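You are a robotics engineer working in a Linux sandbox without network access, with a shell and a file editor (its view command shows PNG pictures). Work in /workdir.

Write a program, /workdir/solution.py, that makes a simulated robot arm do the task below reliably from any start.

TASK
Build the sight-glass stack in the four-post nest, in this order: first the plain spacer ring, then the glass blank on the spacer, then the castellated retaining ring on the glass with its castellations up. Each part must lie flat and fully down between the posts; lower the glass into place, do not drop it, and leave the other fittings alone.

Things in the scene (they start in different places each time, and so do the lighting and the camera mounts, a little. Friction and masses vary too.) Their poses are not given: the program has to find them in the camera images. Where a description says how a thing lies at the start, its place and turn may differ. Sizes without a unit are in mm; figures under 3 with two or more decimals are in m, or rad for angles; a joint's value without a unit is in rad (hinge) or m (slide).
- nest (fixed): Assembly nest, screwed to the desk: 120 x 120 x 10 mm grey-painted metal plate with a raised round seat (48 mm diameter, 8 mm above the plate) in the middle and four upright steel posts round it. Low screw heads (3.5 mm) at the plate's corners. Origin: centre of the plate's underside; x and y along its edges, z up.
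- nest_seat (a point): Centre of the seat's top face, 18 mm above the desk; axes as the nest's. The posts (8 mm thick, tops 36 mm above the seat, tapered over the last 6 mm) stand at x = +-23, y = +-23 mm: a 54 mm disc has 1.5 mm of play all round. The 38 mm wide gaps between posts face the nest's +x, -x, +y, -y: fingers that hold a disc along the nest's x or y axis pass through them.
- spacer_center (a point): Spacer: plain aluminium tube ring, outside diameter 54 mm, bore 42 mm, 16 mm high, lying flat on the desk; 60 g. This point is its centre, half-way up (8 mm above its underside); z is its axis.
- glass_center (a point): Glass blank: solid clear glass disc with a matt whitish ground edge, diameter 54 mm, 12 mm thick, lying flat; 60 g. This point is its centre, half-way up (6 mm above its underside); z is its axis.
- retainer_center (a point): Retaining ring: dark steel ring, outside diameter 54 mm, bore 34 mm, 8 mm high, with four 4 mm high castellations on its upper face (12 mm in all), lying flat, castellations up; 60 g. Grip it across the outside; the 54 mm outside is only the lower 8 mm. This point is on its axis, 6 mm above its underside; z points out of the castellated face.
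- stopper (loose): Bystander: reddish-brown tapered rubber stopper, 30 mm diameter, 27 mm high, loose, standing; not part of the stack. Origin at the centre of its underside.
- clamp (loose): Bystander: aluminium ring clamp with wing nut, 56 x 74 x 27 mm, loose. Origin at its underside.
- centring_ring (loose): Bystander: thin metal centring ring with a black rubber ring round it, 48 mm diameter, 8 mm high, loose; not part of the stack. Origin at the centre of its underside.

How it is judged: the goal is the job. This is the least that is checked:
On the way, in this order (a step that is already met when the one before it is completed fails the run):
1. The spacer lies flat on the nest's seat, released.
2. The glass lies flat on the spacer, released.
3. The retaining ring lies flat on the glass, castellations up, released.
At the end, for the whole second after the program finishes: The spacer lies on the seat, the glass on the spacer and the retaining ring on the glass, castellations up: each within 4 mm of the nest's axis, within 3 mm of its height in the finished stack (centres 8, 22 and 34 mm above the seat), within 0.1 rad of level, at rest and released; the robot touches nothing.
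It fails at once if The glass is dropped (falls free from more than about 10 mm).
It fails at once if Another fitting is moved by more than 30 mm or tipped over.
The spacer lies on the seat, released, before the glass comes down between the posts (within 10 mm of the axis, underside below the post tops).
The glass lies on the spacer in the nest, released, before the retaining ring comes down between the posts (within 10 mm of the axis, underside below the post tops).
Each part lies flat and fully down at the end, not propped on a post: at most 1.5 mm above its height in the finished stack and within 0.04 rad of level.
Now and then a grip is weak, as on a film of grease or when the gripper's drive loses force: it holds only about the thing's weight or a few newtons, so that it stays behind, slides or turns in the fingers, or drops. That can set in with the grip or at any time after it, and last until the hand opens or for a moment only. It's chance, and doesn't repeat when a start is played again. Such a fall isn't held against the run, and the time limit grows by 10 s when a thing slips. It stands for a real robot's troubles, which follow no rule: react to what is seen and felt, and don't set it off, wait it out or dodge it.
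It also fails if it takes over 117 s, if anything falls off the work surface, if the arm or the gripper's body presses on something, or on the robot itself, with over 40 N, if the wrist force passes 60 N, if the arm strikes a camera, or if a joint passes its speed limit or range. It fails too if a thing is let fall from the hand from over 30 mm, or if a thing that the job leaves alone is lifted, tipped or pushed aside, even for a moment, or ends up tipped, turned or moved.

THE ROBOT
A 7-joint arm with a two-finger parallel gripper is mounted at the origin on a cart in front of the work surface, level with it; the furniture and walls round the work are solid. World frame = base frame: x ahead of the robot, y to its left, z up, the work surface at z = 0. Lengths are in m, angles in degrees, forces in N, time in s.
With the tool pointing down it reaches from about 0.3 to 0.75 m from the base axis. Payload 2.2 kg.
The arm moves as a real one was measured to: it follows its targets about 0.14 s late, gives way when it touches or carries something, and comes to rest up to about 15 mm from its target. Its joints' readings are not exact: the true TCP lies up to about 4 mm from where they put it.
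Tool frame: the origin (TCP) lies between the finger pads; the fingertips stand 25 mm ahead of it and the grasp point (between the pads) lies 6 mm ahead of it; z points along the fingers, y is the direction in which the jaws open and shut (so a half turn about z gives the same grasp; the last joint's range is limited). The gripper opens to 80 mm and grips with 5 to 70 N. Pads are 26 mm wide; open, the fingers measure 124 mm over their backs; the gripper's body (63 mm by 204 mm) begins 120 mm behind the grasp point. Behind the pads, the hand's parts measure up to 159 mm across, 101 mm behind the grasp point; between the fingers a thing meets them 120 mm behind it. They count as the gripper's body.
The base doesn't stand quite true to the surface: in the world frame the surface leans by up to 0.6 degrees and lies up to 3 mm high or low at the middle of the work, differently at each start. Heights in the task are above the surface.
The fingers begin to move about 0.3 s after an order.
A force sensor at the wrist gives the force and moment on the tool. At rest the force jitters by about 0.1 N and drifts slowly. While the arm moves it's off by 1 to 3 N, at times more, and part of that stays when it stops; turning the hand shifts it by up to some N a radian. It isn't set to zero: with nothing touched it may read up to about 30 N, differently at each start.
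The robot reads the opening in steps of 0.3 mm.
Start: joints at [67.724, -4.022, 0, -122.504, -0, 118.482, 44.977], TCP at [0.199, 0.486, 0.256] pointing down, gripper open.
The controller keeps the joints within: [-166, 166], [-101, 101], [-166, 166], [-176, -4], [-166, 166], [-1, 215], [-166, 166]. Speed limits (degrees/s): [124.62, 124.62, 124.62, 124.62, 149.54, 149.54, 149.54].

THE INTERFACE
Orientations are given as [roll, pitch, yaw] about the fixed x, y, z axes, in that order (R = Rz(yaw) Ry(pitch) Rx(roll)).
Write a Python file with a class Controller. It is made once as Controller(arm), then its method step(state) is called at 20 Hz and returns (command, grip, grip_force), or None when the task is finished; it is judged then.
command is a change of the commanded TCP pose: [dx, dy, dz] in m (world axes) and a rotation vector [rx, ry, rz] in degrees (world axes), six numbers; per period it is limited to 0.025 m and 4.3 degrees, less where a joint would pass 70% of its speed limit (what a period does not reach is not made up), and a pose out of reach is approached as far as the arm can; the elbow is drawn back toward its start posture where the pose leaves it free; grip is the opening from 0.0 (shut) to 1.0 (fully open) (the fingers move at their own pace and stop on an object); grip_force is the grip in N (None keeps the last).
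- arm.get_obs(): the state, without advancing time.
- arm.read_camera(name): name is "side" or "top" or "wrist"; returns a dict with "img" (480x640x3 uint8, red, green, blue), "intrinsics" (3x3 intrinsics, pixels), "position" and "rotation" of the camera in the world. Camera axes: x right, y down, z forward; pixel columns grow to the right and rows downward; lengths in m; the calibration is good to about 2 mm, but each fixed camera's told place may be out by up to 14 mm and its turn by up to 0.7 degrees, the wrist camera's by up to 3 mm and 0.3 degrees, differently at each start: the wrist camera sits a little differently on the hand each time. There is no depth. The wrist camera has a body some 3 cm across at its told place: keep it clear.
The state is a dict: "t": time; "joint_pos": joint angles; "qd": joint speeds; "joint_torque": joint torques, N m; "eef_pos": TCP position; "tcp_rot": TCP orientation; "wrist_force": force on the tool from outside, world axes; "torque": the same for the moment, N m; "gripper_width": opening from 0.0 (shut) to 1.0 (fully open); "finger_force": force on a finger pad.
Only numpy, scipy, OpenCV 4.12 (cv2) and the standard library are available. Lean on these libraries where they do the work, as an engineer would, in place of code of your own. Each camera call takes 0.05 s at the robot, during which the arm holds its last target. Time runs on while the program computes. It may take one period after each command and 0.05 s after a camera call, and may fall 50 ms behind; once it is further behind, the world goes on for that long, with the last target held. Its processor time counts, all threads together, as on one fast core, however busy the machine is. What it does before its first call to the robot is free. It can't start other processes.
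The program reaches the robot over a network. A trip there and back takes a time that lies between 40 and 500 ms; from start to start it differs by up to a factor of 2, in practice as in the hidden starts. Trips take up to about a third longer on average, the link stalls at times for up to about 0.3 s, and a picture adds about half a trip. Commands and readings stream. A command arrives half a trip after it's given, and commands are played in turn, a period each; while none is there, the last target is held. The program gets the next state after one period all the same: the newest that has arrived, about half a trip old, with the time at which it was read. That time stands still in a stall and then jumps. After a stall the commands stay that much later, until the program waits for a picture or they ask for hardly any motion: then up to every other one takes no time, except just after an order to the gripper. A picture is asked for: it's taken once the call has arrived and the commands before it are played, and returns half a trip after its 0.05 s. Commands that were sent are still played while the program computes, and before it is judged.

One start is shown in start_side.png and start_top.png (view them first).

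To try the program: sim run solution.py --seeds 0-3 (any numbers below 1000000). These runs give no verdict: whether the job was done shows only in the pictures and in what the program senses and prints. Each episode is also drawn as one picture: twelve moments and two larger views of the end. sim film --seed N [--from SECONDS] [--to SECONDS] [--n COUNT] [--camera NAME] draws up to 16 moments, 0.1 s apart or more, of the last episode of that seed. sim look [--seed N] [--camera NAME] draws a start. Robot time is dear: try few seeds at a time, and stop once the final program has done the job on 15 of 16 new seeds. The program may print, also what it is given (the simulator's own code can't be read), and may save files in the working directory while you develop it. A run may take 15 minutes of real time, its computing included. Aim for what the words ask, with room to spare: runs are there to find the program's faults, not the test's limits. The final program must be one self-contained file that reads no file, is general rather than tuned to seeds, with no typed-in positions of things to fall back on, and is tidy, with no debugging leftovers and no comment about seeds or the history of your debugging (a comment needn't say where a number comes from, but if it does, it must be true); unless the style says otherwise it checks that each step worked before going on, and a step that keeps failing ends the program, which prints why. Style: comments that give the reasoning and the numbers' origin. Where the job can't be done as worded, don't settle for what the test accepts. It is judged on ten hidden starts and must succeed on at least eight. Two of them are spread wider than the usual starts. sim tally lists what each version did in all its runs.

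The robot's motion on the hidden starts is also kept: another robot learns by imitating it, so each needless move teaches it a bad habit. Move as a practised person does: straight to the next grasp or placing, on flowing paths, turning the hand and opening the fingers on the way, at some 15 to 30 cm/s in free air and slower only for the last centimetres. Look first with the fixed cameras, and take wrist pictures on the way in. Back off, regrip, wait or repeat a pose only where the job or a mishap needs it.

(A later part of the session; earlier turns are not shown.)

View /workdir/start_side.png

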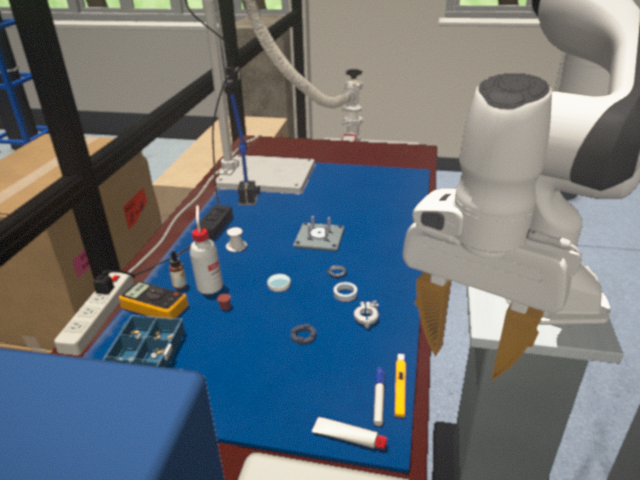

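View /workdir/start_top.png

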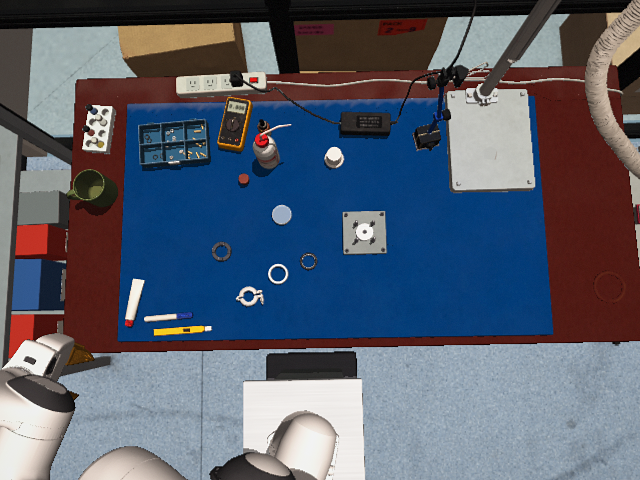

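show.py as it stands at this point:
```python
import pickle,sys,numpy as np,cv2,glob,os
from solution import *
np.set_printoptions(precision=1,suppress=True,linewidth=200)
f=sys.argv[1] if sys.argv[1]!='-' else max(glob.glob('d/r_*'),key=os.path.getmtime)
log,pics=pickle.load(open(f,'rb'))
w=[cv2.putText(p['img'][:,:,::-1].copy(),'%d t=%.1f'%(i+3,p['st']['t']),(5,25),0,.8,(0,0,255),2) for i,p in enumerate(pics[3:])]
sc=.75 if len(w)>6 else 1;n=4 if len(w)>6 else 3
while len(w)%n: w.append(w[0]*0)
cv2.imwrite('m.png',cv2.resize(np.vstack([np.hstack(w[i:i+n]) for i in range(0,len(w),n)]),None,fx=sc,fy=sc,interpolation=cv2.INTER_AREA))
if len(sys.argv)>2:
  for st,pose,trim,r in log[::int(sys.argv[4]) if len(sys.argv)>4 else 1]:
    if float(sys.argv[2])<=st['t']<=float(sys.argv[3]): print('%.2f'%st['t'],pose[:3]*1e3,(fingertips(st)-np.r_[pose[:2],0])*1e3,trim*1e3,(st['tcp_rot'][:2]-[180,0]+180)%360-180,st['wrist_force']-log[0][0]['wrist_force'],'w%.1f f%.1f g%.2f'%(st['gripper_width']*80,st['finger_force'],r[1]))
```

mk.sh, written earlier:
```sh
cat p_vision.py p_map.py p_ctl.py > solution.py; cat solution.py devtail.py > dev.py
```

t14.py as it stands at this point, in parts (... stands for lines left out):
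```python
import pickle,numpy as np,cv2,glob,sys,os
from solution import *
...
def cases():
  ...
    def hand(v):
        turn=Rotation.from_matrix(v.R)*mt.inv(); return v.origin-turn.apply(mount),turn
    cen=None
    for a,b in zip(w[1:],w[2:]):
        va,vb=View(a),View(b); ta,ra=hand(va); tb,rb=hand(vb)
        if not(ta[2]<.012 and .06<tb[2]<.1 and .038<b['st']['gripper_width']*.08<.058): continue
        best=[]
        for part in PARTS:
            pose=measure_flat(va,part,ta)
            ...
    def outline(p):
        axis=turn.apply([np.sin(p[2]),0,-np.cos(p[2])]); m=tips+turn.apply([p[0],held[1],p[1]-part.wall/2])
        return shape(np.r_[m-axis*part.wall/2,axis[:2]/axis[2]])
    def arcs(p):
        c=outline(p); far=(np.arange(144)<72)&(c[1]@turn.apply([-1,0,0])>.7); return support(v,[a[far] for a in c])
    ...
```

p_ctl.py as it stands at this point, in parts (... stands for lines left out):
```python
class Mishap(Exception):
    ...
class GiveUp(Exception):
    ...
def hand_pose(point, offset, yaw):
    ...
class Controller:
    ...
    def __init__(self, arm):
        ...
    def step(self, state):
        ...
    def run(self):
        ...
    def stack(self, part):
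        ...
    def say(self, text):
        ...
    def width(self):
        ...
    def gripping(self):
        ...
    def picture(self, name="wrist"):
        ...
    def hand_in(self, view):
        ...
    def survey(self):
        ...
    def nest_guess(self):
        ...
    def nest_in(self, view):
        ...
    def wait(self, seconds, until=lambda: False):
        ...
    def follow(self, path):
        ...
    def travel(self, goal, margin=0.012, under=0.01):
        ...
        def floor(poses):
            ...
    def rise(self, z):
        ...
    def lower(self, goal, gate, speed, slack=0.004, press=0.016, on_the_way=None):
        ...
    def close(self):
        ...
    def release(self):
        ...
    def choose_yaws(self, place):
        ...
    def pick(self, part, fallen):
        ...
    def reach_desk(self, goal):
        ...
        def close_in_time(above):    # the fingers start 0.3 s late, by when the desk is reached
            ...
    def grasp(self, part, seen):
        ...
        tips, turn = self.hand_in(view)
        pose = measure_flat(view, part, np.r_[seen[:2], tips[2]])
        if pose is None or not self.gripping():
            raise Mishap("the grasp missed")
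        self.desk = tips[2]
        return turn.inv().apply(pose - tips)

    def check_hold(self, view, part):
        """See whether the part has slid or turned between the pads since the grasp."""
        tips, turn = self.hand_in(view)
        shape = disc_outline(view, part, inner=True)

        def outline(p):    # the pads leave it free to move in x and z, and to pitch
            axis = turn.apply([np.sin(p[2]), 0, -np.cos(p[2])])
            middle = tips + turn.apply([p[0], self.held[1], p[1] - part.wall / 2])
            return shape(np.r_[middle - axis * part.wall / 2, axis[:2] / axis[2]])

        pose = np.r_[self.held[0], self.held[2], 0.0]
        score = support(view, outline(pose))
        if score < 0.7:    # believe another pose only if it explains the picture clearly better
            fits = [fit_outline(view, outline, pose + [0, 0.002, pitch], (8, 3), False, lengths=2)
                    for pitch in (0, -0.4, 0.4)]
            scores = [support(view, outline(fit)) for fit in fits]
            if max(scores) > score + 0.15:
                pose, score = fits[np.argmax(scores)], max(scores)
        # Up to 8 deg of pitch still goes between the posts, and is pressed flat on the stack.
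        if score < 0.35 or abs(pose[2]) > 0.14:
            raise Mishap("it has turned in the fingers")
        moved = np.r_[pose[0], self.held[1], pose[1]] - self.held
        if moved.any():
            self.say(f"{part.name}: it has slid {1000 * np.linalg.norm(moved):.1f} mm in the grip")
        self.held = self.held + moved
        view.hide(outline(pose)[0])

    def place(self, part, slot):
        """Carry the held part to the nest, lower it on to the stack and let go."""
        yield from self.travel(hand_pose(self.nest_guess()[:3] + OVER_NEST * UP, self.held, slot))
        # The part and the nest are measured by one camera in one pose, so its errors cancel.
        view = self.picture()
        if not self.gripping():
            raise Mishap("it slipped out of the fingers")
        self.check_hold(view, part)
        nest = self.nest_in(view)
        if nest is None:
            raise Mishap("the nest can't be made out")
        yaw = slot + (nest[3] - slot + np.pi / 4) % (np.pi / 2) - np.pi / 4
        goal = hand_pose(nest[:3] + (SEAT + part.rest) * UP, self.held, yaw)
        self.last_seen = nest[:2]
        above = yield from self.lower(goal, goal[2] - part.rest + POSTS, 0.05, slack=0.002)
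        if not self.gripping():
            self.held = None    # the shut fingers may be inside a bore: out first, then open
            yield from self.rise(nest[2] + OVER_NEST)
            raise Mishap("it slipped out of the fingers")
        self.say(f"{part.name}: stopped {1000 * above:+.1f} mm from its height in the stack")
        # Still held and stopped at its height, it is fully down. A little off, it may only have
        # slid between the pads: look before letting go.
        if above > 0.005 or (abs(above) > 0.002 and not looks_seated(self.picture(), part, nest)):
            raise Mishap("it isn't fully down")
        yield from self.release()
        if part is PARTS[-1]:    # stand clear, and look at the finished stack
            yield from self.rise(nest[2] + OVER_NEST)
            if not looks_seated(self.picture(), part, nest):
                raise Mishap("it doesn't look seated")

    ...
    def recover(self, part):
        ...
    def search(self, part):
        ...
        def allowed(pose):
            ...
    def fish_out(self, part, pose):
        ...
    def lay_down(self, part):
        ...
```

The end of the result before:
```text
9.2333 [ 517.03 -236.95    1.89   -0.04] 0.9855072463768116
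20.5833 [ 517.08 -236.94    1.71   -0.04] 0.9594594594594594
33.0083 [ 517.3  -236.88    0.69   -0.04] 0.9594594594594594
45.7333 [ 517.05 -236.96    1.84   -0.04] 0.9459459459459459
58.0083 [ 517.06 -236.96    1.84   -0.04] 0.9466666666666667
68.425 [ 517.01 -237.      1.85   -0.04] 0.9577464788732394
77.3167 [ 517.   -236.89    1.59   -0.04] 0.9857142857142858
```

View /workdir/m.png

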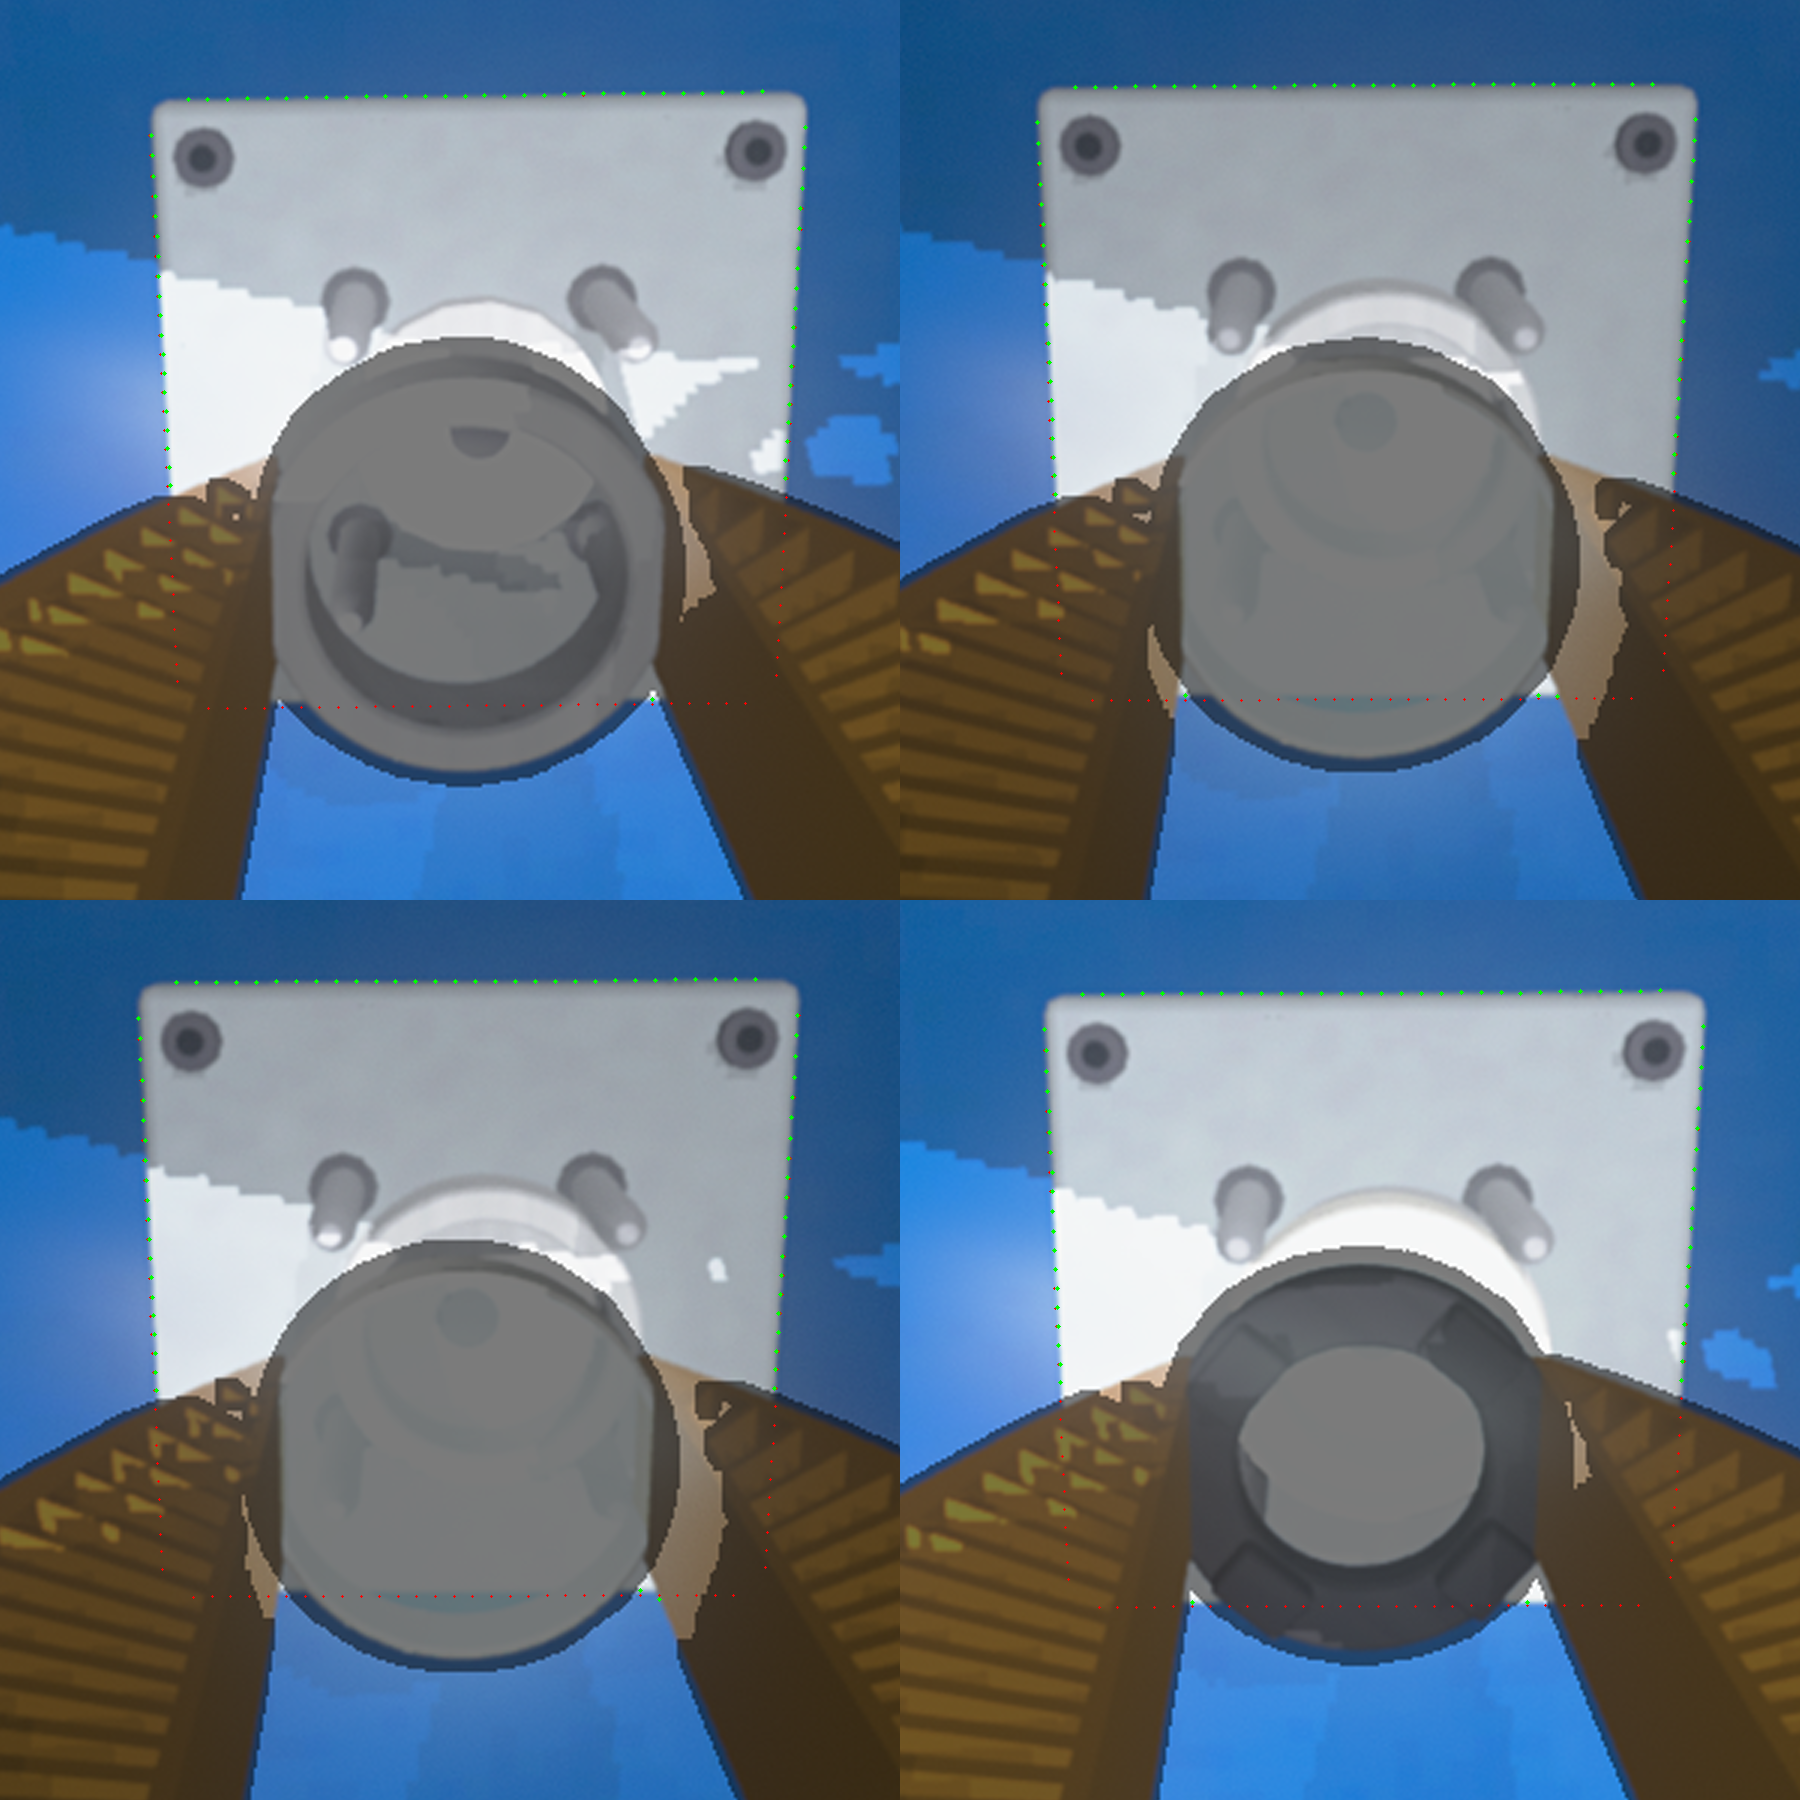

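```bash
cd /workdir && python3 - <<'E'
s=open('t14.py').read()
s=s.replace("        for part in PARTS:\n","        px=va.project(ta+.006*UP).astype(int); c=va.rgb[px[1],px[0]]; hollow=c[0]<.5*c[2] and c[1]<.8*c[2]\n        for part in PARTS:\n            if hollow and not part.bore: continue\n")
s=s[:s.index("    def arcs(p):")]+'''    def rim(p):
        c=outline(p); use=((np.arange(144)<72)==bool(part.bore))&(np.tile(np.abs(ring(72)@turn.apply([0,1,0])),2)<.75); return support(v,[a[use] for a in c])
    def top(p):
        c=outline(p); use=(np.arange(144)>=72)&(np.tile(np.abs(ring(72)@turn.apply([0,1,0])),2)<.75); return support(v,[a[use] for a in c])
    p=np.r_[held[0],held[2],0]
    print(f[4:16],'%5.1f %-8s all %.2f rim %.2f top %.2f'%(t,part.name,support(v,outline(p)),rim(p),top(p)),np.array([rim(p+d) for d in ([.002,0,0],[-.002,0,0],[0,.003,0],[0,-.003,0],[0,0,.2],[0,0,-.2],[0,0,.5],[0,0,-.5])]))
'''
open('t14.py','w').write(s)
E
python3 t14.py; python3 show.py d/r_31148_222897.pkl 10.2 12.2 1
```

```text
34474_218576  11.0 spacer   all 0.91 rim 0.97 top 0.92 [0.05 0.08 0.21 0.21 0.39 0.45 0.68 0.32]
34474_218576  22.9 glass    all 0.51 rim 0.50 top 0.50 [0.11 0.   0.   0.5  0.03 0.03 0.37 0.34]
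34474_218576  34.7 retainer all 0.64 rim 0.97 top 0.42 [0.05 0.   0.03 0.5  0.55 0.39 0.55 0.03]
36251_218742   8.7 spacer   all 0.94 rim 1.00 top 0.92 [0.03 0.11 0.26 0.16 0.24 0.5  0.82 0.37]
36251_218742  19.5 glass    all 0.87 rim 0.95 top 0.95 [0.13 0.   0.05 0.47 0.05 0.   0.87 0.32]
36251_218742  30.5 retainer all 0.76 rim 0.82 top 0.72 [0.07 0.05 0.05 0.6  0.7  0.53 0.72 0.07]
33213_218756   9.6 spacer   all 0.78 rim 1.00 top 0.50 [0.13 0.08 0.08 0.5  0.61 0.39 0.47 0.32]
33213_218756  20.2 glass    all 0.95 rim 1.00 top 1.00 [0.37 0.03 0.45 0.08 0.26 0.16 0.89 0.24]
33213_218756  31.1 retainer all 0.77 rim 0.79 top 0.87 [0.05 0.03 0.   0.5  0.61 0.5  0.63 0.08]
34488_218770  10.4 spacer   all 0.85 rim 0.95 top 0.79 [0.03 0.11 0.34 0.16 0.29 0.45 0.74 0.29]
34488_218770  22.5 glass    all 0.60 rim 0.47 top 0.47 [0.24 0.   0.05 0.47 0.21 0.03 0.71 0.32]
34488_218770  34.0 retainer all 0.76 rim 0.84 top 0.97 [0.   0.18 0.08 0.55 0.66 0.34 0.68 0.18]
34190_218790   9.6 spacer   all 0.89 rim 0.95 top 0.93 [0.05 0.1  0.1  0.38 0.65 0.42 0.55 0.3 ]
34190_218790  21.2 glass    all 0.93 rim 1.00 top 1.00 [0.3  0.   0.   0.5  0.17 0.05 0.72 0.33]
34190_218790  32.3 retainer all 0.64 rim 0.88 top 0.53 [0.03 0.07 0.23 0.38 0.7  0.25 0.7  0.15]
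33266_218909   9.8 spacer   all 0.71 rim 0.88 top 0.42 [0.03 0.17 0.12 0.25 0.35 0.23 0.42 0.42]
33266_218909  20.2 glass    all 0.75 rim 0.50 top 0.50 [0.25 0.07 0.33 0.15 0.25 0.23 0.95 0.25]
33266_218909  29.6 retainer all 0.37 rim 0.55 top 0.17 [0.35 0.25 0.82 0.1  0.55 0.15 0.57 0.17]
32809_218921  10.0 spacer   all 0.96 rim 0.97 top 0.93 [0.03 0.07 0.2  0.25 0.38 0.42 0.7  0.28]
32809_218921  19.7 glass    all 0.80 rim 0.65 top 0.65 [0.38 0.   0.   0.47 0.2  0.05 0.75 0.33]
32809_218921  31.2 retainer all 0.69 rim 0.78 top 0.72 [0.   0.05 0.05 0.68 0.7  0.4  0.7  0.17]
32299_219504  18.5 spacer   all 0.88 rim 0.95 top 0.88 [0.1  0.1  0.12 0.5  0.28 0.38 0.65 0.35]
36359_219854  28.7 spacer   all 0.82 rim 0.95 top 0.62 [0.   0.12 0.12 0.4  0.3  0.47 0.7  0.28]
36359_219854  54.8 retainer all 0.33 rim 0.53 top 0.12 [0.   0.   0.5  0.05 0.65 0.07 0.57 0.05]
32561_219921  28.3 spacer   all 0.77 rim 0.92 top 0.68 [0.05 0.11 0.24 0.11 0.26 0.42 0.66 0.29]
33291_220508   9.4 spacer   all 0.19 rim 0.11 top 0.18 [0.18 0.13 0.13 0.11 0.11 0.13 0.16 0.16]
32561_220574   9.5 spacer   all 0.15 rim 0.24 top 0.05 [0.16 0.08 0.16 0.16 0.08 0.24 0.26 0.13]
32561_220574  30.2 spacer   all 0.68 rim 0.66 top 0.58 [0.24 0.16 0.16 0.05 0.32 0.26 0.29 0.18]
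32561_220574  65.3 glass    all 0.62 rim 1.00 top 1.00 [0.16 0.05 0.08 0.32 0.05 0.03 0.84 0.16]
32561_220574  81.3 retainer all 0.61 rim 0.84 top 0.42 [0.   0.13 0.11 0.55 0.66 0.29 0.63 0.21]
34156_221248  10.0 spacer   all 0.83 rim 0.97 top 0.71 [0.08 0.05 0.11 0.39 0.37 0.45 0.53 0.29]
34156_221248  21.1 glass    all 0.78 rim 0.87 top 0.87 [0.39 0.   0.37 0.18 0.21 0.24 0.95 0.13]
34156_221248  33.0 retainer all 0.78 rim 0.92 top 0.79 [0.11 0.05 0.16 0.58 0.58 0.5  0.61 0.24]
33291_221501   9.5 spacer   all 0.18 rim 0.11 top 0.18 [0.21 0.11 0.13 0.16 0.11 0.13 0.18 0.13]
33291_221836   9.5 spacer   all 0.18 rim 0.11 top 0.18 [0.21 0.11 0.13 0.16 0.11 0.13 0.18 0.13]
33291_221836  40.9 glass    all 0.69 rim 0.58 top 0.58 [0.39 0.   0.   0.5  0.26 0.08 0.97 0.24]
33291_221836  57.9 retainer all 0.80 rim 0.82 top 0.84 [0.05 0.   0.03 0.58 0.66 0.58 0.58 0.18]
33494_222558   9.8 spacer   all 0.86 rim 0.97 top 0.68 [0.08 0.08 0.16 0.18 0.34 0.45 0.71 0.26]
33494_222558  24.1 glass    all 0.63 rim 0.58 top 0.58 [0.24 0.   0.   0.5  0.   0.03 0.66 0.29]
33494_222558  34.3 retainer all 0.75 rim 0.87 top 0.76 [0.18 0.   0.29 0.53 0.58 0.42 0.58 0.21]
31148_222897   9.2 spacer   all 0.78 rim 0.93 top 0.75 [0.03 0.12 0.12 0.28 0.4  0.38 0.55 0.28]
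31148_222897  20.6 glass    all 0.60 rim 0.65 top 0.65 [0.28 0.05 0.45 0.05 0.28 0.1  0.8  0.28]
31148_222897  33.0 glass    all 0.57 rim 0.68 top 0.68 [0.2  0.05 0.45 0.05 0.28 0.07 0.85 0.28]
31148_222897  45.7 glass    all 0.57 rim 0.65 top 0.65 [0.28 0.05 0.42 0.05 0.3  0.15 0.85 0.28]
31148_222897  58.0 glass    all 0.61 rim 0.62 top 0.62 [0.23 0.05 0.42 0.05 0.25 0.05 0.82 0.3 ]
31148_222897  68.4 retainer all 0.55 rim 0.88 top 0.35 [0.03 0.2  0.2  0.53 0.62 0.23 0.68 0.28]
31148_222897  77.3 retainer all 0.55 rim 0.90 top 0.33 [0.07 0.15 0.28 0.4  0.7  0.3  0.68 0.1 ]
10.20 [ 517.1 -236.4   33.1] [-1.4  1.  53.6] [ 1.4 -1.5] [ 0. -0.] [-1.2  0.3 -0.1] w50.2 f30.0 g0.00
10.25 [ 517.1 -236.4   30.9] [-1.3  0.8 51.3] [ 1.4 -1.5] [ 0. -0.] [-1.3 -0.1  0. ] w50.2 f30.0 g0.00
10.32 [ 517.1 -236.4   29. ] [-1.   0.5 48.3] [ 1.4 -1.5] [ 0. -0.] [-1.5 -0.3 -0.3] w50.2 f30.0 g0.00
10.34 [ 517.1 -236.4   27.3] [-0.8  0.4 47.1] [ 1.4 -1.5] [ 0. -0.] [-1.7 -0.5 -0.2] w50.2 f30.0 g0.00
10.34 [ 517.1 -236.4   25.9] [-0.8  0.4 47.1] [ 1.4 -1.5] [ 0. -0.] [-1.7 -0.5 -0.2] w50.2 f30.0 g0.00
10.34 [ 517.1 -236.4   24.8] [-0.8  0.4 47.1] [ 1.4 -1.5] [ 0. -0.] [-1.7 -0.5 -0.2] w50.2 f30.0 g0.00
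10.50 [ 517.1 -236.4   23.8] [-0.3  0.  40.2] [ 1.4 -1.5] [ 0. -0.] [-1.5 -0.9  0.3] w51.5 f4.7 g0.00
10.52 [ 517.1 -236.4   22.8] [-0.2  0.  39.5] [ 1.4 -1.5] [-0. -0.] [-1.2 -0.5  0.1] w51.8 f4.2 g0.00
10.57 [ 517.1 -236.4   21.8] [-0.1  0.  37.3] [ 1.4 -1.5] [-0. -0.] [-1.3 -0.4 -0.6] w50.0 f16.2 g0.00
10.68 [ 517.1 -236.4   20.8] [-0.2  0.1 32.5] [ 1.4 -1.5] [ 0.  -0.1] [-1.3 -0.4  0.1] w48.4 f30.0 g0.00
10.73 [ 517.1 -236.4   19.8] [-0.1  0.1 30.8] [ 1.4 -1.5] [ 0.  -0.1] [-0.5 -1.  -0.1] w48.4 f30.0 g0.00
10.78 [ 517.1 -236.4   18.8] [-0.1  0.1 29.3] [ 1.4 -1.5] [ 0.  -0.1] [-0.5 -0.4 -0.1] w48.4 f30.0 g0.00
10.83 [ 517.1 -236.4   17.8] [-0.1  0.  27.8] [ 1.4 -1.5] [ 0. -0.] [-0.8 -1.2 -0.6] w48.4 f30.0 g0.00
10.88 [ 517.1 -236.4   16.8] [-0.1 -0.  26.4] [ 1.4 -1.5] [ 0. -0.] [-1.  -1.  -0.7] w48.4 f30.0 g0.00
10.92 [ 517.1 -236.4   15.8] [-0.1 -0.1 25.4] [ 1.4 -1.5] [ 0. -0.] [-1.4 -1.1 -0.3] w48.4 f30.0 g0.00
10.97 [ 517.1 -236.4   15.3] [-0.2 -0.2 24.2] [ 1.4 -1.5] [ 0.1 -0. ] [-1.2 -0.9 -0.3] w48.4 f30.0 g0.00
11.03 [ 517.1 -236.4   14.8] [-0.3 -0.3 22.7] [ 1.4 -1.5] [0.1 0. ] [-2.  -0.4  1.8] w48.4 f30.0 g0.00
11.08 [ 517.1 -236.4   14.3] [ 0.  -0.5 22.4] [ 1.4 -1.5] [0.  0.1] [-2.1 -0.7  3.2] w48.4 f30.0 g0.00
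11.13 [ 517.1 -236.4   13.8] [ 0.4 -0.7 22.5] [ 1.4 -1.5] [-0.   0.1] [-1.8 -0.4  2.2] w48.4 f30.0 g0.00
11.18 [ 517.1 -236.4   22.5] [ 0.6 -0.7 22.5] [ 1.4 -1.5] [-0.1  0.1] [-1.7 -0.1  2.7] w48.4 f30.0 g0.00
11.23 [ 517.1 -236.4   22.5] [ 0.8 -0.7 22.4] [ 1.4 -1.5] [-0.1  0.1] [-1.5 -0.3  2.9] w48.4 f30.0 g0.90
11.28 [ 517.1 -236.4   22.5] [ 1.  -0.8 22.4] [ 1.4 -1.5] [-0.2  0.1] [-1.3 -0.2  3.4] w48.4 f30.0 g0.90
11.33 [ 517.1 -236.4   22.5] [ 1.3 -0.9 22.3] [ 1.4 -1.5] [-0.2  0.1] [-1.9 -0.5  4. ] w48.4 f30.0 g0.90
11.38 [ 517.1 -236.4   22.5] [ 1.5 -0.9 22.3] [ 1.4 -1.5] [-0.3  0.1] [-2.1 -0.4  4.2] w48.4 f30.0 g0.90
11.42 [ 517.1 -236.4   22.5] [ 1.6 -1.  22.3] [ 1.4 -1.5] [-0.3  0.1] [-2.2 -0.3  4.5] w48.4 f30.0 g0.90
11.47 [ 517.1 -236.4   22.5] [ 1.8 -1.1 22.2] [ 1.4 -1.5] [-0.3  0.1] [-2.1 -0.   4.7] w48.4 f30.0 g0.90
11.53 [ 517.1 -236.4   22.5] [ 1.9 -1.1 22.2] [ 1.4 -1.5] [-0.4  0.1] [-2.  -0.2  5. ] w48.4 f30.0 g0.90
11.58 [ 517.1 -236.4   22.5] [ 2.1 -1.3 22.3] [ 1.4 -1.5] [-0.4  0.1] [-1.6 -0.1  2.5] w48.4 f30.0 g0.90
11.63 [ 517.1 -236.4   22.5] [ 2.2 -1.4 22.4] [ 1.4 -1.5] [-0.4  0.1] [-1.5  0.1  1.6] w48.4 f30.0 g0.90
11.65 [ 517.1 -236.4   22.5] [ 2.2 -1.4 22.4] [ 1.4 -1.5] [-0.4  0.1] [-1.4 -0.   1.7] w48.4 f30.0 g0.90
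11.67 [ 517.1 -236.4   22.5] [ 2.2 -1.4 22.4] [ 1.4 -1.5] [-0.4  0.1] [-1.4 -0.2  2. ] w48.4 f30.0 g0.90
11.72 [ 517.1 -236.4   22.6] [ 2.2 -1.4 22.4] [ 1.3 -1.3] [-0.4  0.2] [-1.6 -0.3  2.2] w48.4 f30.0 g0.90
11.83 [ 517.1 -236.4   23.5] [ 2.3 -1.4 22.3] [ 1.2 -1.2] [-0.3  0.2] [-2.2 -0.1  3.1] w48.4 f30.0 g0.90
11.88 [ 517.1 -236.4   25.8] [ 2.3 -1.4 22.3] [ 1.1 -1.1] [-0.3  0.2] [-2.1  0.2  3. ] w49.7 f14.4 g0.90
11.93 [ 517.1 -236.4   29.9] [ 2.2 -1.4 22.3] [ 0.9 -1. ] [-0.3  0.2] [-1.3 -0.3  1.2] w52.3 f1.1 g0.90
11.97 [ 517.1 -236.4   35.7] [ 2.2 -1.4 22.2] [ 0.9 -0.9] [-0.3  0.2] [-1.2 -0.5  0.1] w56.8 f0.0 g0.90
12.00 [ 517.1 -236.4   42.7] [ 2.2 -1.4 22.2] [ 0.8 -0.8] [-0.3  0.2] [-1.4 -0.4  0.3] w58.9 f0.0 g0.90
12.05 [ 517.1 -236.4   50.1] [ 2.2 -1.4 22.2] [ 0.7 -0.7] [-0.3  0.2] [-1.3 -0.5  0.5] w64.0 f0.0 g0.90
12.12 [ 517.1 -236.3   57.6] [ 2.1 -1.4 22.1] [ 0.6 -0.6] [-0.3  0.2] [-1.2 -0.4  0.4] w69.5 f0.0 g0.90
12.16 [ 517.2 -235.7   64.6] [ 2.  -2.1 22.1] [ 0.6 -0.6] [-0.3  0.2] [-1.1 -0.6  0.1] w71.1 f0.0 g0.90
12.16 [ 517.5 -234.    70.3] [ 1.8 -3.7 22.1] [ 0.5 -0.5] [-0.3  0.2] [-1.1 -0.6  0.1] w71.1 f0.0 g0.90
```

```bash
cd /workdir && python3 - <<'E'
s=open('p_ctl.py').read()
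old=s[s.index("    def check_hold"):s.index("    def place(self")]
new='''    def check_hold(self, view, part):
        """See whether the part has slid or turned between the pads since the grasp."""
        tips, turn = self.hand_in(view)
        shape = disc_outline(view, part, inner=True)

        def outline(slide):    # the pads leave it free to slide in the hand's x and z
            return shape(tips + turn.apply(self.held + np.insert(slide, 1, 0)))

        def fits(slide, least):
            # The nest lies behind most of it, often white on white, but the quarter of the rim
            # farthest from the camera stands out against the mat. A castellation can hide a third
            # of that; a slide of 2 mm takes all of it off the edge.
            contour = outline(slide)
            far = np.flatnonzero(turn.inv().apply(ring(72))[:, 0] < -0.7)
            return support(view, [c[far] for c in contour]) > 0.45 and support(view, contour) > least

        slide = np.zeros(2)
        if not fits(slide, 0.35):    # in sample pictures a part held true scored 0.5 or more
            slide = fit_outline(view, outline, [0, 0.002], (8, 3), on_mat=False)
            if not fits(slide, 0.5):
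                raise Mishap("it has turned in the fingers")
            self.say(f"{part.name}: it has slid {1000 * np.linalg.norm(slide):.1f} mm in the grip")
        view.hide(outline(slide)[0])
        self.held = self.held + np.insert(slide, 1, 0)

'''
open('p_ctl.py','w').write(s.replace(old,new))
E
sh mk.sh; cat > t16.py <<'E'
from t14 import *
import copy,solution
for f,t,v,part,held,tips,turn,rough in cases():
    out=[]
    for d,pitch in (([0,0,0],0),([0,0,-.002],0),([0,0,-.004],0),([0,0,-.006],0),([.003,0,0],0),([-.003,0,-.002],0),([0,0,0],.25),([0,0,0],-.25),([0,0,0],.5),([0,0,0],-.5)):
        c=Controller(None); c.say=lambda s:None; c.held=held+d; c.hand_in=lambda v:(tips,turn)
        base=disc_outline
        if pitch:
            ax=turn.apply([np.sin(pitch),0,-np.cos(pitch)])
            solution.disc_outline=lambda v,p,inner=False:(lambda q:base(v,p,inner)(np.r_[q+(UP-ax)*p.wall/2,ax[:2]/ax[2]]))
        try: c.check_hold(copy.deepcopy(v),part); e=(c.held-held)*1e3; out.append('%4.1f/%4.1f'%(e[0],e[2]))
        except Mishap: out.append('   turned')
        solution.disc_outline=base
    print(f[4:16],'%5.1f %-8s'%(t,part.name),' '.join(out))
E
python3 t16.py
```

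```text
34474_218576  11.0 spacer    0.0/ 0.0  0.1/-0.1  0.1/-0.1  0.1/-0.0    turned  0.1/-0.0  0.0/ 0.0    turned    turned    turned
34474_218576  22.9 glass     0.0/ 0.0 -1.4/ 2.8 -1.3/ 2.7 -1.3/ 2.7  3.1/-5.3 -1.3/ 2.7 -5.8/12.5 -2.5/-0.5 -6.5/12.2  0.0/ 0.0
34474_218576  34.7 retainer  0.0/ 0.0    turned    turned -0.4/ 1.4    turned -0.4/ 1.4 -1.5/ 6.4    turned -1.3/ 5.7    turned
36251_218742   8.7 spacer    0.0/ 0.0  0.4/-0.4  0.4/-0.4  0.4/-0.6    turned  0.4/-0.5 -2.8/ 5.2    turned  0.0/ 0.0    turned
36251_218742  19.5 glass     0.0/ 0.0 -1.0/ 2.0 -1.0/ 2.0 -1.0/ 2.0 -0.6/ 1.3 -0.9/ 1.9 -4.9/10.8 -2.3/-0.5  0.0/ 0.0  0.0/ 0.0
36251_218742  30.5 retainer  0.0/ 0.0 -0.3/ 0.6 -0.3/ 0.6 -0.3/ 0.4    turned -0.3/ 0.3    turned    turned    turned    turned
33213_218756   9.6 spacer    0.0/ 0.0 -0.1/ 0.5 -0.1/ 0.4 -0.1/ 0.4  0.2/ 0.3 -0.3/ 0.7  0.0/ 0.0    turned -0.7/-0.4    turned
33213_218756  20.2 glass     0.0/ 0.0 -0.0/ 0.1 -0.0/ 0.1 -0.0/ 0.1  0.0/ 0.0  0.0/ 0.1 -3.6/ 8.4    turned  0.0/ 0.0    turned
33213_218756  31.1 retainer  0.0/ 0.0    turned -0.8/ 2.5 -0.8/ 2.5 -0.8/ 2.6 -0.9/ 2.6    turned    turned    turned    turned
34488_218770  10.4 spacer    0.0/ 0.0  0.2/-0.1  0.2/-0.1  0.2/-0.1  0.4/ 0.5  0.1/-0.0 -3.2/ 5.9    turned  0.0/ 0.0    turned
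34488_218770  22.5 glass     0.0/ 0.0 -1.2/ 2.5 -1.3/ 2.6 -1.3/ 2.6 -0.5/ 1.2 -1.3/ 2.6 -5.5/11.9 -2.5/-0.3  0.0/ 0.0  0.0/ 0.0
34488_218770  34.0 retainer  0.0/ 0.0    turned    turned -0.1/ 0.4    turned -0.1/ 0.4 -0.8/ 3.2    turned    turned    turned
34190_218790   9.6 spacer    0.0/ 0.0  0.1/-0.4  0.1/-0.4  0.1/-0.4    turned  0.1/-0.4  0.0/ 0.0    turned    turned    turned
34190_218790  21.2 glass     0.0/ 0.0 -0.5/ 0.7 -0.5/ 0.7 -0.5/ 0.7 -0.5/ 0.5 -0.5/ 0.7 -4.2/ 9.0    turned  0.0/ 0.0  0.0/ 0.0
34190_218790  32.3 retainer  0.0/ 0.0    turned    turned  0.2/-0.6    turned  0.2/-0.6 -0.6/ 3.0    turned -0.6/ 3.5    turned
33266_218909   9.8 spacer    0.0/ 0.0 -0.2/ 1.3 -0.2/ 1.3 -0.2/ 1.3 -0.1/ 1.2 -0.2/ 1.4 -3.0/ 5.9    turned -3.9/ 4.9    turned
33266_218909  20.2 glass     0.0/ 0.0  0.5/-1.1  0.4/-1.0  0.4/-1.0  3.0/ 0.0  0.4/-1.0  0.5/ 0.7  0.0/ 0.0  0.0/ 0.0  0.0/ 0.0
33266_218909  29.6 retainer -0.2/ 3.5 -0.2/ 3.5 -0.2/ 3.5 -0.2/ 3.5 -0.2/ 3.5 -0.2/ 3.1    turned    turned    turned    turned
32809_218921  10.0 spacer    0.0/ 0.0  0.0/ 0.0  0.0/ 0.0  0.0/ 0.0    turned  0.0/ 0.0  0.0/ 0.0    turned    turned    turned
32809_218921  19.7 glass     0.0/ 0.0 -1.2/ 2.5 -1.2/ 2.5 -1.2/ 2.5 -0.5/ 1.0 -1.2/ 2.5 -5.1/11.3 -2.7/ 0.4  0.0/ 0.0  0.0/ 0.0
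32809_218921  31.2 retainer  0.0/ 0.0    turned    turned -0.4/ 1.0    turned -0.4/ 0.9 -0.9/ 3.4    turned    turned    turned
32299_219504  18.5 spacer    0.0/ 0.0 -0.1/ 0.9 -0.1/ 0.9 -0.1/ 0.9    turned -0.1/ 1.0 -1.6/ 3.5    turned -0.4/-1.0    turned
36359_219854  28.7 spacer    0.0/ 0.0 -0.2/ 0.3 -0.1/ 0.2 -0.1/ 0.2    turned -0.2/ 0.4  0.0/ 0.0    turned  0.0/ 0.0    turned
36359_219854  54.8 retainer    turned    turned  1.1/-3.2  1.1/-3.2    turned  1.1/-3.2  0.1/ 1.4    turned -0.0/ 1.7    turned
32561_219921  28.3 spacer    0.0/ 0.0  0.2/-0.2  0.2/-0.2  0.2/-0.2    turned -1.6/ 2.8  0.0/ 0.0    turned    turned    turned
33291_220508   9.4 spacer      turned    turned    turned    turned    turned    turned    turned    turned    turned    turned
32561_220574   9.5 spacer      turned    turned    turned    turned    turned    turned    turned    turned    turned    turned
32561_220574  30.2 spacer    0.0/ 0.0  1.0/-1.5  1.0/-1.5  1.0/-1.5    turned -0.3/ 0.5  0.0/ 0.0    turned    turned    turned
32561_220574  65.3 glass     0.0/ 0.0 -4.0/ 7.1    turned -4.1/ 7.2 -0.5/ 0.8    turned -4.2/ 9.3    turned  0.0/ 0.0    turned
32561_220574  81.3 retainer  0.0/ 0.0    turned    turned -0.2/ 0.5    turned -0.2/ 0.5 -1.1/ 4.9    turned -1.0/ 4.6    turned
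34156_221248  10.0 spacer    0.0/ 0.0 -0.1/ 0.3 -0.1/ 0.3 -0.2/ 0.3    turned -0.3/ 0.6  0.0/ 0.0    turned -0.1/-2.0    turned
34156_221248  21.1 glass     0.0/ 0.0  0.1/-0.3  0.1/-0.3  0.1/-0.2  0.2/-0.4  0.1/-0.3 -3.8/ 8.6    turned  0.0/ 0.0    turned
34156_221248  33.0 retainer  0.0/ 0.0    turned -0.4/ 1.7 -0.4/ 1.5    turned -0.4/ 1.5 -1.3/ 5.7    turned -1.1/ 5.2    turned
33291_221501   9.5 spacer      turned    turned    turned    turned    turned    turned    turned    turned    turned    turned
33291_221836   9.5 spacer      turned    turned    turned    turned    turned    turned    turned    turned    turned    turned
33291_221836  40.9 glass     0.0/ 0.0 -1.1/ 1.7 -1.1/ 1.6 -1.0/ 1.5 -0.8/ 1.2 -1.1/ 1.6 -5.2/10.7 -2.6/-0.2  0.0/ 0.0    turned
33291_221836  57.9 retainer  0.0/ 0.0    turned -0.7/ 1.7 -0.7/ 1.6    turned -0.7/ 1.6 -1.4/ 4.8    turned -1.5/ 5.1    turned
33494_222558   9.8 spacer    0.0/ 0.0  0.1/-0.1  0.1/-0.1  0.1/-0.1    turned  0.1/-0.0  0.0/ 0.0    turned    turned    turned
33494_222558  24.1 glass     0.0/ 0.0 -1.2/ 2.4 -1.2/ 2.4 -1.2/ 2.4 -0.9/ 1.9 -1.2/ 2.4 -5.5/12.1    turned  0.0/ 0.0    turned
33494_222558  34.3 retainer  0.0/ 0.0 -0.8/ 4.5    turned -0.2/ 0.7 -0.8/ 4.4 -0.2/ 0.7 -1.1/ 4.8    turned -0.9/ 4.5    turned
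31148_222897   9.2 spacer    0.0/ 0.0  0.1/-0.3  0.1/-0.3  0.1/-0.3    turned  0.1/-0.3  0.0/ 0.0    turned    turned    turned
31148_222897  20.6 glass     0.0/ 0.0  0.2/-0.4  0.2/-0.4  0.2/-0.4  0.2/-0.5  0.1/-0.3 -2.7/ 6.5    turned  0.0/ 0.0    turned
31148_222897  33.0 glass     0.0/ 0.0  0.1/-0.3  0.1/-0.3  0.1/-0.4  0.2/-0.5 -0.2/ 0.2 -2.8/ 6.4    turned  0.0/ 0.0    turned
31148_222897  45.7 glass     0.0/ 0.0  0.1/-0.4  0.1/-0.3  0.1/-0.4  0.3/-0.7  0.0/-0.2 -2.8/ 6.4    turned  0.0/ 0.0    turned
31148_222897  58.0 glass     0.0/ 0.0  0.2/-0.6  0.2/-0.5  0.2/-0.6  0.3/-0.7  0.3/-0.6 -2.8/ 6.6    turned  0.0/ 0.0    turned
31148_222897  68.4 retainer  0.0/ 0.0    turned    turned  0.0/-0.2    turned  0.0/-0.1 -0.7/ 3.9    turned -0.6/ 3.7    turned
31148_222897  77.3 retainer  0.0/ 0.0    turned    turned  0.2/-0.6    turned  0.2/-0.6    turned    turned -0.7/ 4.1    turned
```

```bash
cd /workdir && python3 - <<'E'
s=open('p_ctl.py').read()
a='''        shape = disc_outline(view, part, inner=True)

        def outline(slide)'''
assert a in s
s=s.replace(a,'''        shape = disc_outline(view, part, inner=not part.bore)    # a bore's two edges look alike

        def outline(slide)''')
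s=s.replace('''            if not fits(slide, 0.5):
''','''            # A turn can mimic a long slide, and 6 mm would leave little of it between the pads.
            if not fits(slide, 0.5) or np.linalg.norm(slide) > 0.006:
''')
open('p_ctl.py','w').write(s)
E
sh mk.sh; sed -i 's/\[0,0,-.006\],0),/[0,0,-.005],0),/' t16.py; python3 t16.py; awk 'length>100{print FNR":"$0}' solution.py
```

```text
34474_218576  11.0 spacer    0.0/ 0.0  0.1/-0.1  0.1/-0.1  0.1/-0.1    turned  0.1/-0.1  0.0/ 0.0    turned -0.0/-1.0    turned
34474_218576  22.9 glass     0.0/ 0.0 -1.4/ 2.8    turned    turned  3.1/-5.3 -1.3/ 2.7    turned -2.5/-0.5    turned  0.0/ 0.0
34474_218576  34.7 retainer  0.0/ 0.0 -0.6/ 1.6 -0.6/ 1.6    turned -0.6/ 1.6 -0.6/ 1.6    turned    turned    turned    turned
36251_218742   8.7 spacer    0.0/ 0.0  0.1/-0.2  0.1/-0.2  0.1/-0.2  0.1/-0.2  0.1/-0.2  1.1/-0.7    turned  0.0/ 0.0    turned
36251_218742  19.5 glass     0.0/ 0.0 -1.0/ 2.0    turned    turned -0.6/ 1.3 -0.9/ 1.9    turned -2.3/-0.5  0.0/ 0.0  0.0/ 0.0
36251_218742  30.5 retainer  0.0/ 0.0 -0.5/ 0.8 -0.5/ 0.8 -0.5/ 0.8 -0.6/ 0.8 -0.5/ 0.8    turned    turned    turned    turned
33213_218756   9.6 spacer    0.0/ 0.0 -0.7/ 1.2 -0.7/ 1.2    turned    turned -0.7/ 1.2  0.0/ 0.0  0.7/-5.1  0.0/ 0.0    turned
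33213_218756  20.2 glass     0.0/ 0.0 -0.0/ 0.1 -0.0/ 0.1 -0.0/ 0.1  0.0/ 0.0  0.0/ 0.1    turned    turned  0.0/ 0.0    turned
33213_218756  31.1 retainer  0.0/ 0.0 -1.0/ 2.6    turned    turned -1.0/ 2.6 -1.0/ 2.6    turned    turned -1.3/ 5.7    turned
34488_218770  10.4 spacer    0.0/ 0.0  0.1/-0.0  0.1/-0.0  0.1/-0.0  0.1/-0.1  0.1/ 0.0  0.6/ 0.1  1.0/-5.8  0.0/ 0.0    turned
34488_218770  22.5 glass     0.0/ 0.0 -1.2/ 2.5    turned    turned -0.5/ 1.2 -1.3/ 2.6    turned -2.5/-0.3  0.0/ 0.0  0.0/ 0.0
34488_218770  34.0 retainer  0.0/ 0.0 -0.3/ 0.4 -0.3/ 0.4 -0.3/ 0.4 -0.3/ 0.4 -0.3/ 0.4 -0.7/ 3.3    turned -0.7/ 3.6    turned
34190_218790   9.6 spacer    0.0/ 0.0 -0.4/ 0.2 -0.4/ 0.2 -0.4/ 0.2    turned -0.5/ 0.3  0.0/ 0.0    turned -0.3/-0.7    turned
34190_218790  21.2 glass     0.0/ 0.0 -0.5/ 0.7 -0.5/ 0.7 -0.5/ 0.7 -0.5/ 0.5 -0.5/ 0.7    turned    turned  0.0/ 0.0  0.0/ 0.0
34190_218790  32.3 retainer  0.0/ 0.0  0.2/-1.0  0.2/-1.0  0.2/-1.0  0.2/-1.1  0.2/-1.0 -0.3/ 2.3    turned -0.1/ 1.6    turned
33266_218909   9.8 spacer    0.0/ 0.0 -0.3/ 0.5 -0.3/ 0.5 -0.3/ 0.5 -0.3/ 0.5 -0.3/ 0.5 -0.0/ 1.1  0.6/-5.2  0.0/ 0.0    turned
33266_218909  20.2 glass     0.0/ 0.0  0.5/-1.1  0.4/-1.0  0.4/-1.0  3.0/ 0.0  0.4/-1.0  0.5/ 0.7  0.0/ 0.0  0.0/ 0.0  0.0/ 0.0
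33266_218909  29.6 retainer -0.4/ 3.5 -0.4/ 3.5    turned    turned -0.4/ 3.5 -0.4/ 3.3    turned    turned    turned    turned
32809_218921  10.0 spacer    0.0/ 0.0 -0.0/-0.1 -0.0/-0.0 -0.0/-0.1 -0.0/-0.0 -0.0/-0.0  0.0/ 0.0    turned  0.0/ 0.0    turned
32809_218921  19.7 glass     0.0/ 0.0 -1.2/ 2.5    turned    turned -0.5/ 1.0 -1.2/ 2.5    turned -2.7/ 0.4  0.0/ 0.0  0.0/ 0.0
32809_218921  31.2 retainer  0.0/ 0.0 -0.5/ 0.7 -0.4/ 0.6 -0.4/ 0.7 -0.5/ 0.6 -0.5/ 0.7 -0.8/ 3.0    turned -0.5/ 2.1    turned
32299_219504  18.5 spacer    0.0/ 0.0 -0.3/ 0.6 -0.3/ 0.6 -0.3/ 0.6    turned -0.3/ 0.6  0.5/ 0.3    turned  0.0/ 0.0    turned
36359_219854  28.7 spacer    0.0/ 0.0 -0.2/ 0.2 -0.2/ 0.2 -0.2/ 0.2 -0.2/ 0.1 -0.3/ 0.2  0.0/ 0.0    turned  0.0/ 0.0    turned
36359_219854  54.8 retainer  1.0/-3.0  0.0/-2.0  1.0/-3.0  1.0/-3.0  0.9/-2.9  1.0/-3.0  0.3/ 1.0    turned  0.3/ 1.0    turned
32561_219921  28.3 spacer    0.0/ 0.0    turned    turned    turned -0.0/ 0.3    turned  0.0/ 0.0 -3.2/ 1.3  0.0/ 0.0 -1.7/ 2.9
33291_220508   9.4 spacer      turned    turned    turned    turned    turned    turned    turned    turned    turned    turned
32561_220574   9.5 spacer      turned    turned    turned    turned    turned    turned    turned    turned    turned    turned
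32561_220574  30.2 spacer    0.0/ 0.0  0.2/-0.5  0.1/-0.4  0.1/-0.4    turned -0.1/ 0.1  0.0/ 0.0    turned  0.2/-1.6    turned
32561_220574  65.3 glass     0.0/ 0.0    turned    turned    turned -0.5/ 0.8    turned    turned    turned  0.0/ 0.0    turned
32561_220574  81.3 retainer  0.0/ 0.0 -0.3/ 0.5 -0.3/ 0.5 -0.3/ 0.5 -0.2/ 0.4 -0.3/ 0.5 -0.6/ 3.0    turned -0.6/ 3.0    turned
34156_221248  10.0 spacer    0.0/ 0.0 -0.3/ 0.3 -0.3/ 0.3 -0.3/ 0.4 -0.4/ 0.6 -0.3/ 0.4  0.0/ 0.0    turned -0.2/-0.9    turned
34156_221248  21.1 glass     0.0/ 0.0  0.1/-0.3  0.1/-0.3  0.1/-0.2  0.2/-0.4  0.1/-0.3    turned    turned  0.0/ 0.0    turned
34156_221248  33.0 retainer  0.0/ 0.0 -0.6/ 1.8 -0.6/ 1.8    turned -0.6/ 1.8 -0.6/ 1.8 -1.1/ 4.9    turned -0.9/ 4.3    turned
33291_221501   9.5 spacer      turned    turned    turned    turned    turned    turned    turned    turned    turned    turned
33291_221836   9.5 spacer      turned    turned    turned    turned    turned    turned    turned    turned    turned    turned
33291_221836  40.9 glass     0.0/ 0.0 -1.1/ 1.7 -1.1/ 1.6    turned -0.8/ 1.2 -1.1/ 1.6    turned -2.6/-0.2  0.0/ 0.0    turned
33291_221836  57.9 retainer  0.0/ 0.0 -0.8/ 1.6 -0.8/ 1.6    turned -0.8/ 1.7 -0.8/ 1.6 -1.2/ 4.1    turned -1.1/ 3.9    turned
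33494_222558   9.8 spacer    0.0/ 0.0  0.0/-0.1  0.0/-0.1  0.0/-0.1  0.0/-0.1  0.0/-0.1  0.0/ 0.0    turned  0.0/ 0.0    turned
33494_222558  24.1 glass     0.0/ 0.0 -1.2/ 2.4    turned    turned -0.9/ 1.9 -1.2/ 2.4    turned    turned  0.0/ 0.0    turned
33494_222558  34.3 retainer  0.0/ 0.0 -0.3/ 0.7 -0.3/ 0.7 -0.3/ 0.7 -0.4/ 0.8 -0.3/ 0.7 -0.8/ 3.7    turned -0.6/ 3.4    turned
31148_222897   9.2 spacer    0.0/ 0.0 -0.2/ 0.2 -0.2/ 0.2 -0.2/ 0.2 -0.5/ 1.7 -0.6/ 0.8  0.0/ 0.0 -2.9/ 0.9 -0.5/-0.2    turned
31148_222897  20.6 glass     0.0/ 0.0  0.2/-0.4  0.2/-0.4  0.2/-0.4  0.2/-0.5  0.1/-0.3    turned    turned  0.0/ 0.0    turned
31148_222897  33.0 glass     0.0/ 0.0  0.1/-0.3  0.1/-0.3  0.1/-0.4  0.2/-0.5 -0.2/ 0.2    turned    turned  0.0/ 0.0    turned
31148_222897  45.7 glass     0.0/ 0.0  0.1/-0.4  0.1/-0.3  0.1/-0.4  0.3/-0.7  0.0/-0.2    turned    turned  0.0/ 0.0    turned
31148_222897  58.0 glass     0.0/ 0.0  0.2/-0.6  0.2/-0.5  0.2/-0.5  0.3/-0.7  0.3/-0.6    turned    turned  0.0/ 0.0    turned
31148_222897  68.4 retainer  0.0/ 0.0 -0.1/ 0.1 -0.1/ 0.1 -0.1/ 0.1 -0.1/ 0.1 -0.1/ 0.1 -0.6/ 3.3    turned -0.4/ 2.7    turned
31148_222897  77.3 retainer  0.0/ 0.0  0.0/-0.3  0.0/-0.2  0.0/-0.2  0.0/-0.3  0.0/-0.3 -0.7/ 4.1    turned -0.6/ 3.5    turned
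951:            return support(view, [c[far] for c in contour]) > 0.45 and support(view, contour) > least
```

```bash
cd /workdir && python3 - <<'E'
s=open('p_ctl.py').read()
a='''            far = np.flatnonzero(turn.inv().apply(ring(72))[:, 0] < -0.7)
            return support(view, [c[far] for c in contour]) > 0.45 and support(view, contour) > least
'''
assert a in s
s=s.replace(a,'''            far = np.flatnonzero(turn.inv().apply(ring(72))[:, 0] < -0.7)
            rim = [values[far] for values in contour]
            return support(view, rim) > 0.45 and support(view, contour) > least
''')
open('p_ctl.py','w').write(s)
E
sh mk.sh; cat > t17.py <<'E'
from t14 import *
for f in sorted(glob.glob('d/r_*'),key=os.path.getmtime):
    log,pics=pickle.load(open(f,'rb'))
    rough=find_nest(View([p for p in pics if p['cam']=='top'][0]))
    v=View(pics[-1]); nest=measure_nest(v,rough); part=RETAINER
    if nest is None: continue
    o,z=disc_outline(v,part,True),nest[2]+SEAT+part.rest
    pose=np.r_[fit_outline(v,lambda p:o(np.r_[p,z]),nest[:2],(5,3),False),z]
    print(f,'%.2f sil %.2f off %.1f rival %.2f'%(support(v,o(pose)),support(v,disc_outline(v,part)(pose)),off_axis(pose,part,nest)*1e3,find_crooked(v,part,nest[:3],lambda p:could_lie(p,part,nest))[0]),looks_seated(v,part,nest))
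E
python3 t17.py
```

```text
d/r_34474_218576.pkl 0.72 sil 0.76 off 1.0 rival 0.33 True
d/r_33213_218756.pkl 0.76 sil 0.94 off 1.6 rival 0.60 True
d/r_34488_218770.pkl 0.74 sil 0.92 off 1.6 rival 0.22 True
d/r_34190_218790.pkl 0.70 sil 0.83 off 1.2 rival 0.34 True
d/r_33266_218909.pkl 0.69 sil 0.82 off 1.5 rival 0.57 True
d/r_32809_218921.pkl 0.77 sil 0.96 off 0.9 rival 0.31 True
d/r_32299_219504.pkl 0.22 sil 0.10 off 1.0 rival 0.45 False
d/r_36359_219854.pkl 0.64 sil 0.60 off 0.9 rival 0.50 True
d/r_32561_220574.pkl 0.80 sil 0.97 off 0.0 rival 0.40 True
d/r_34156_221248.pkl 0.75 sil 0.94 off 0.9 rival 0.43 True
d/r_33291_221501.pkl 0.31 sil 0.32 off 0.7 rival 0.27 False
d/r_33291_221836.pkl 0.67 sil 0.78 off 1.0 rival 0.51 True
d/r_33494_222558.pkl 0.72 sil 0.90 off 2.0 rival 0.39 True
d/r_31148_222897.pkl 0.74 sil 0.93 off 0.4 rival 0.33 True
```

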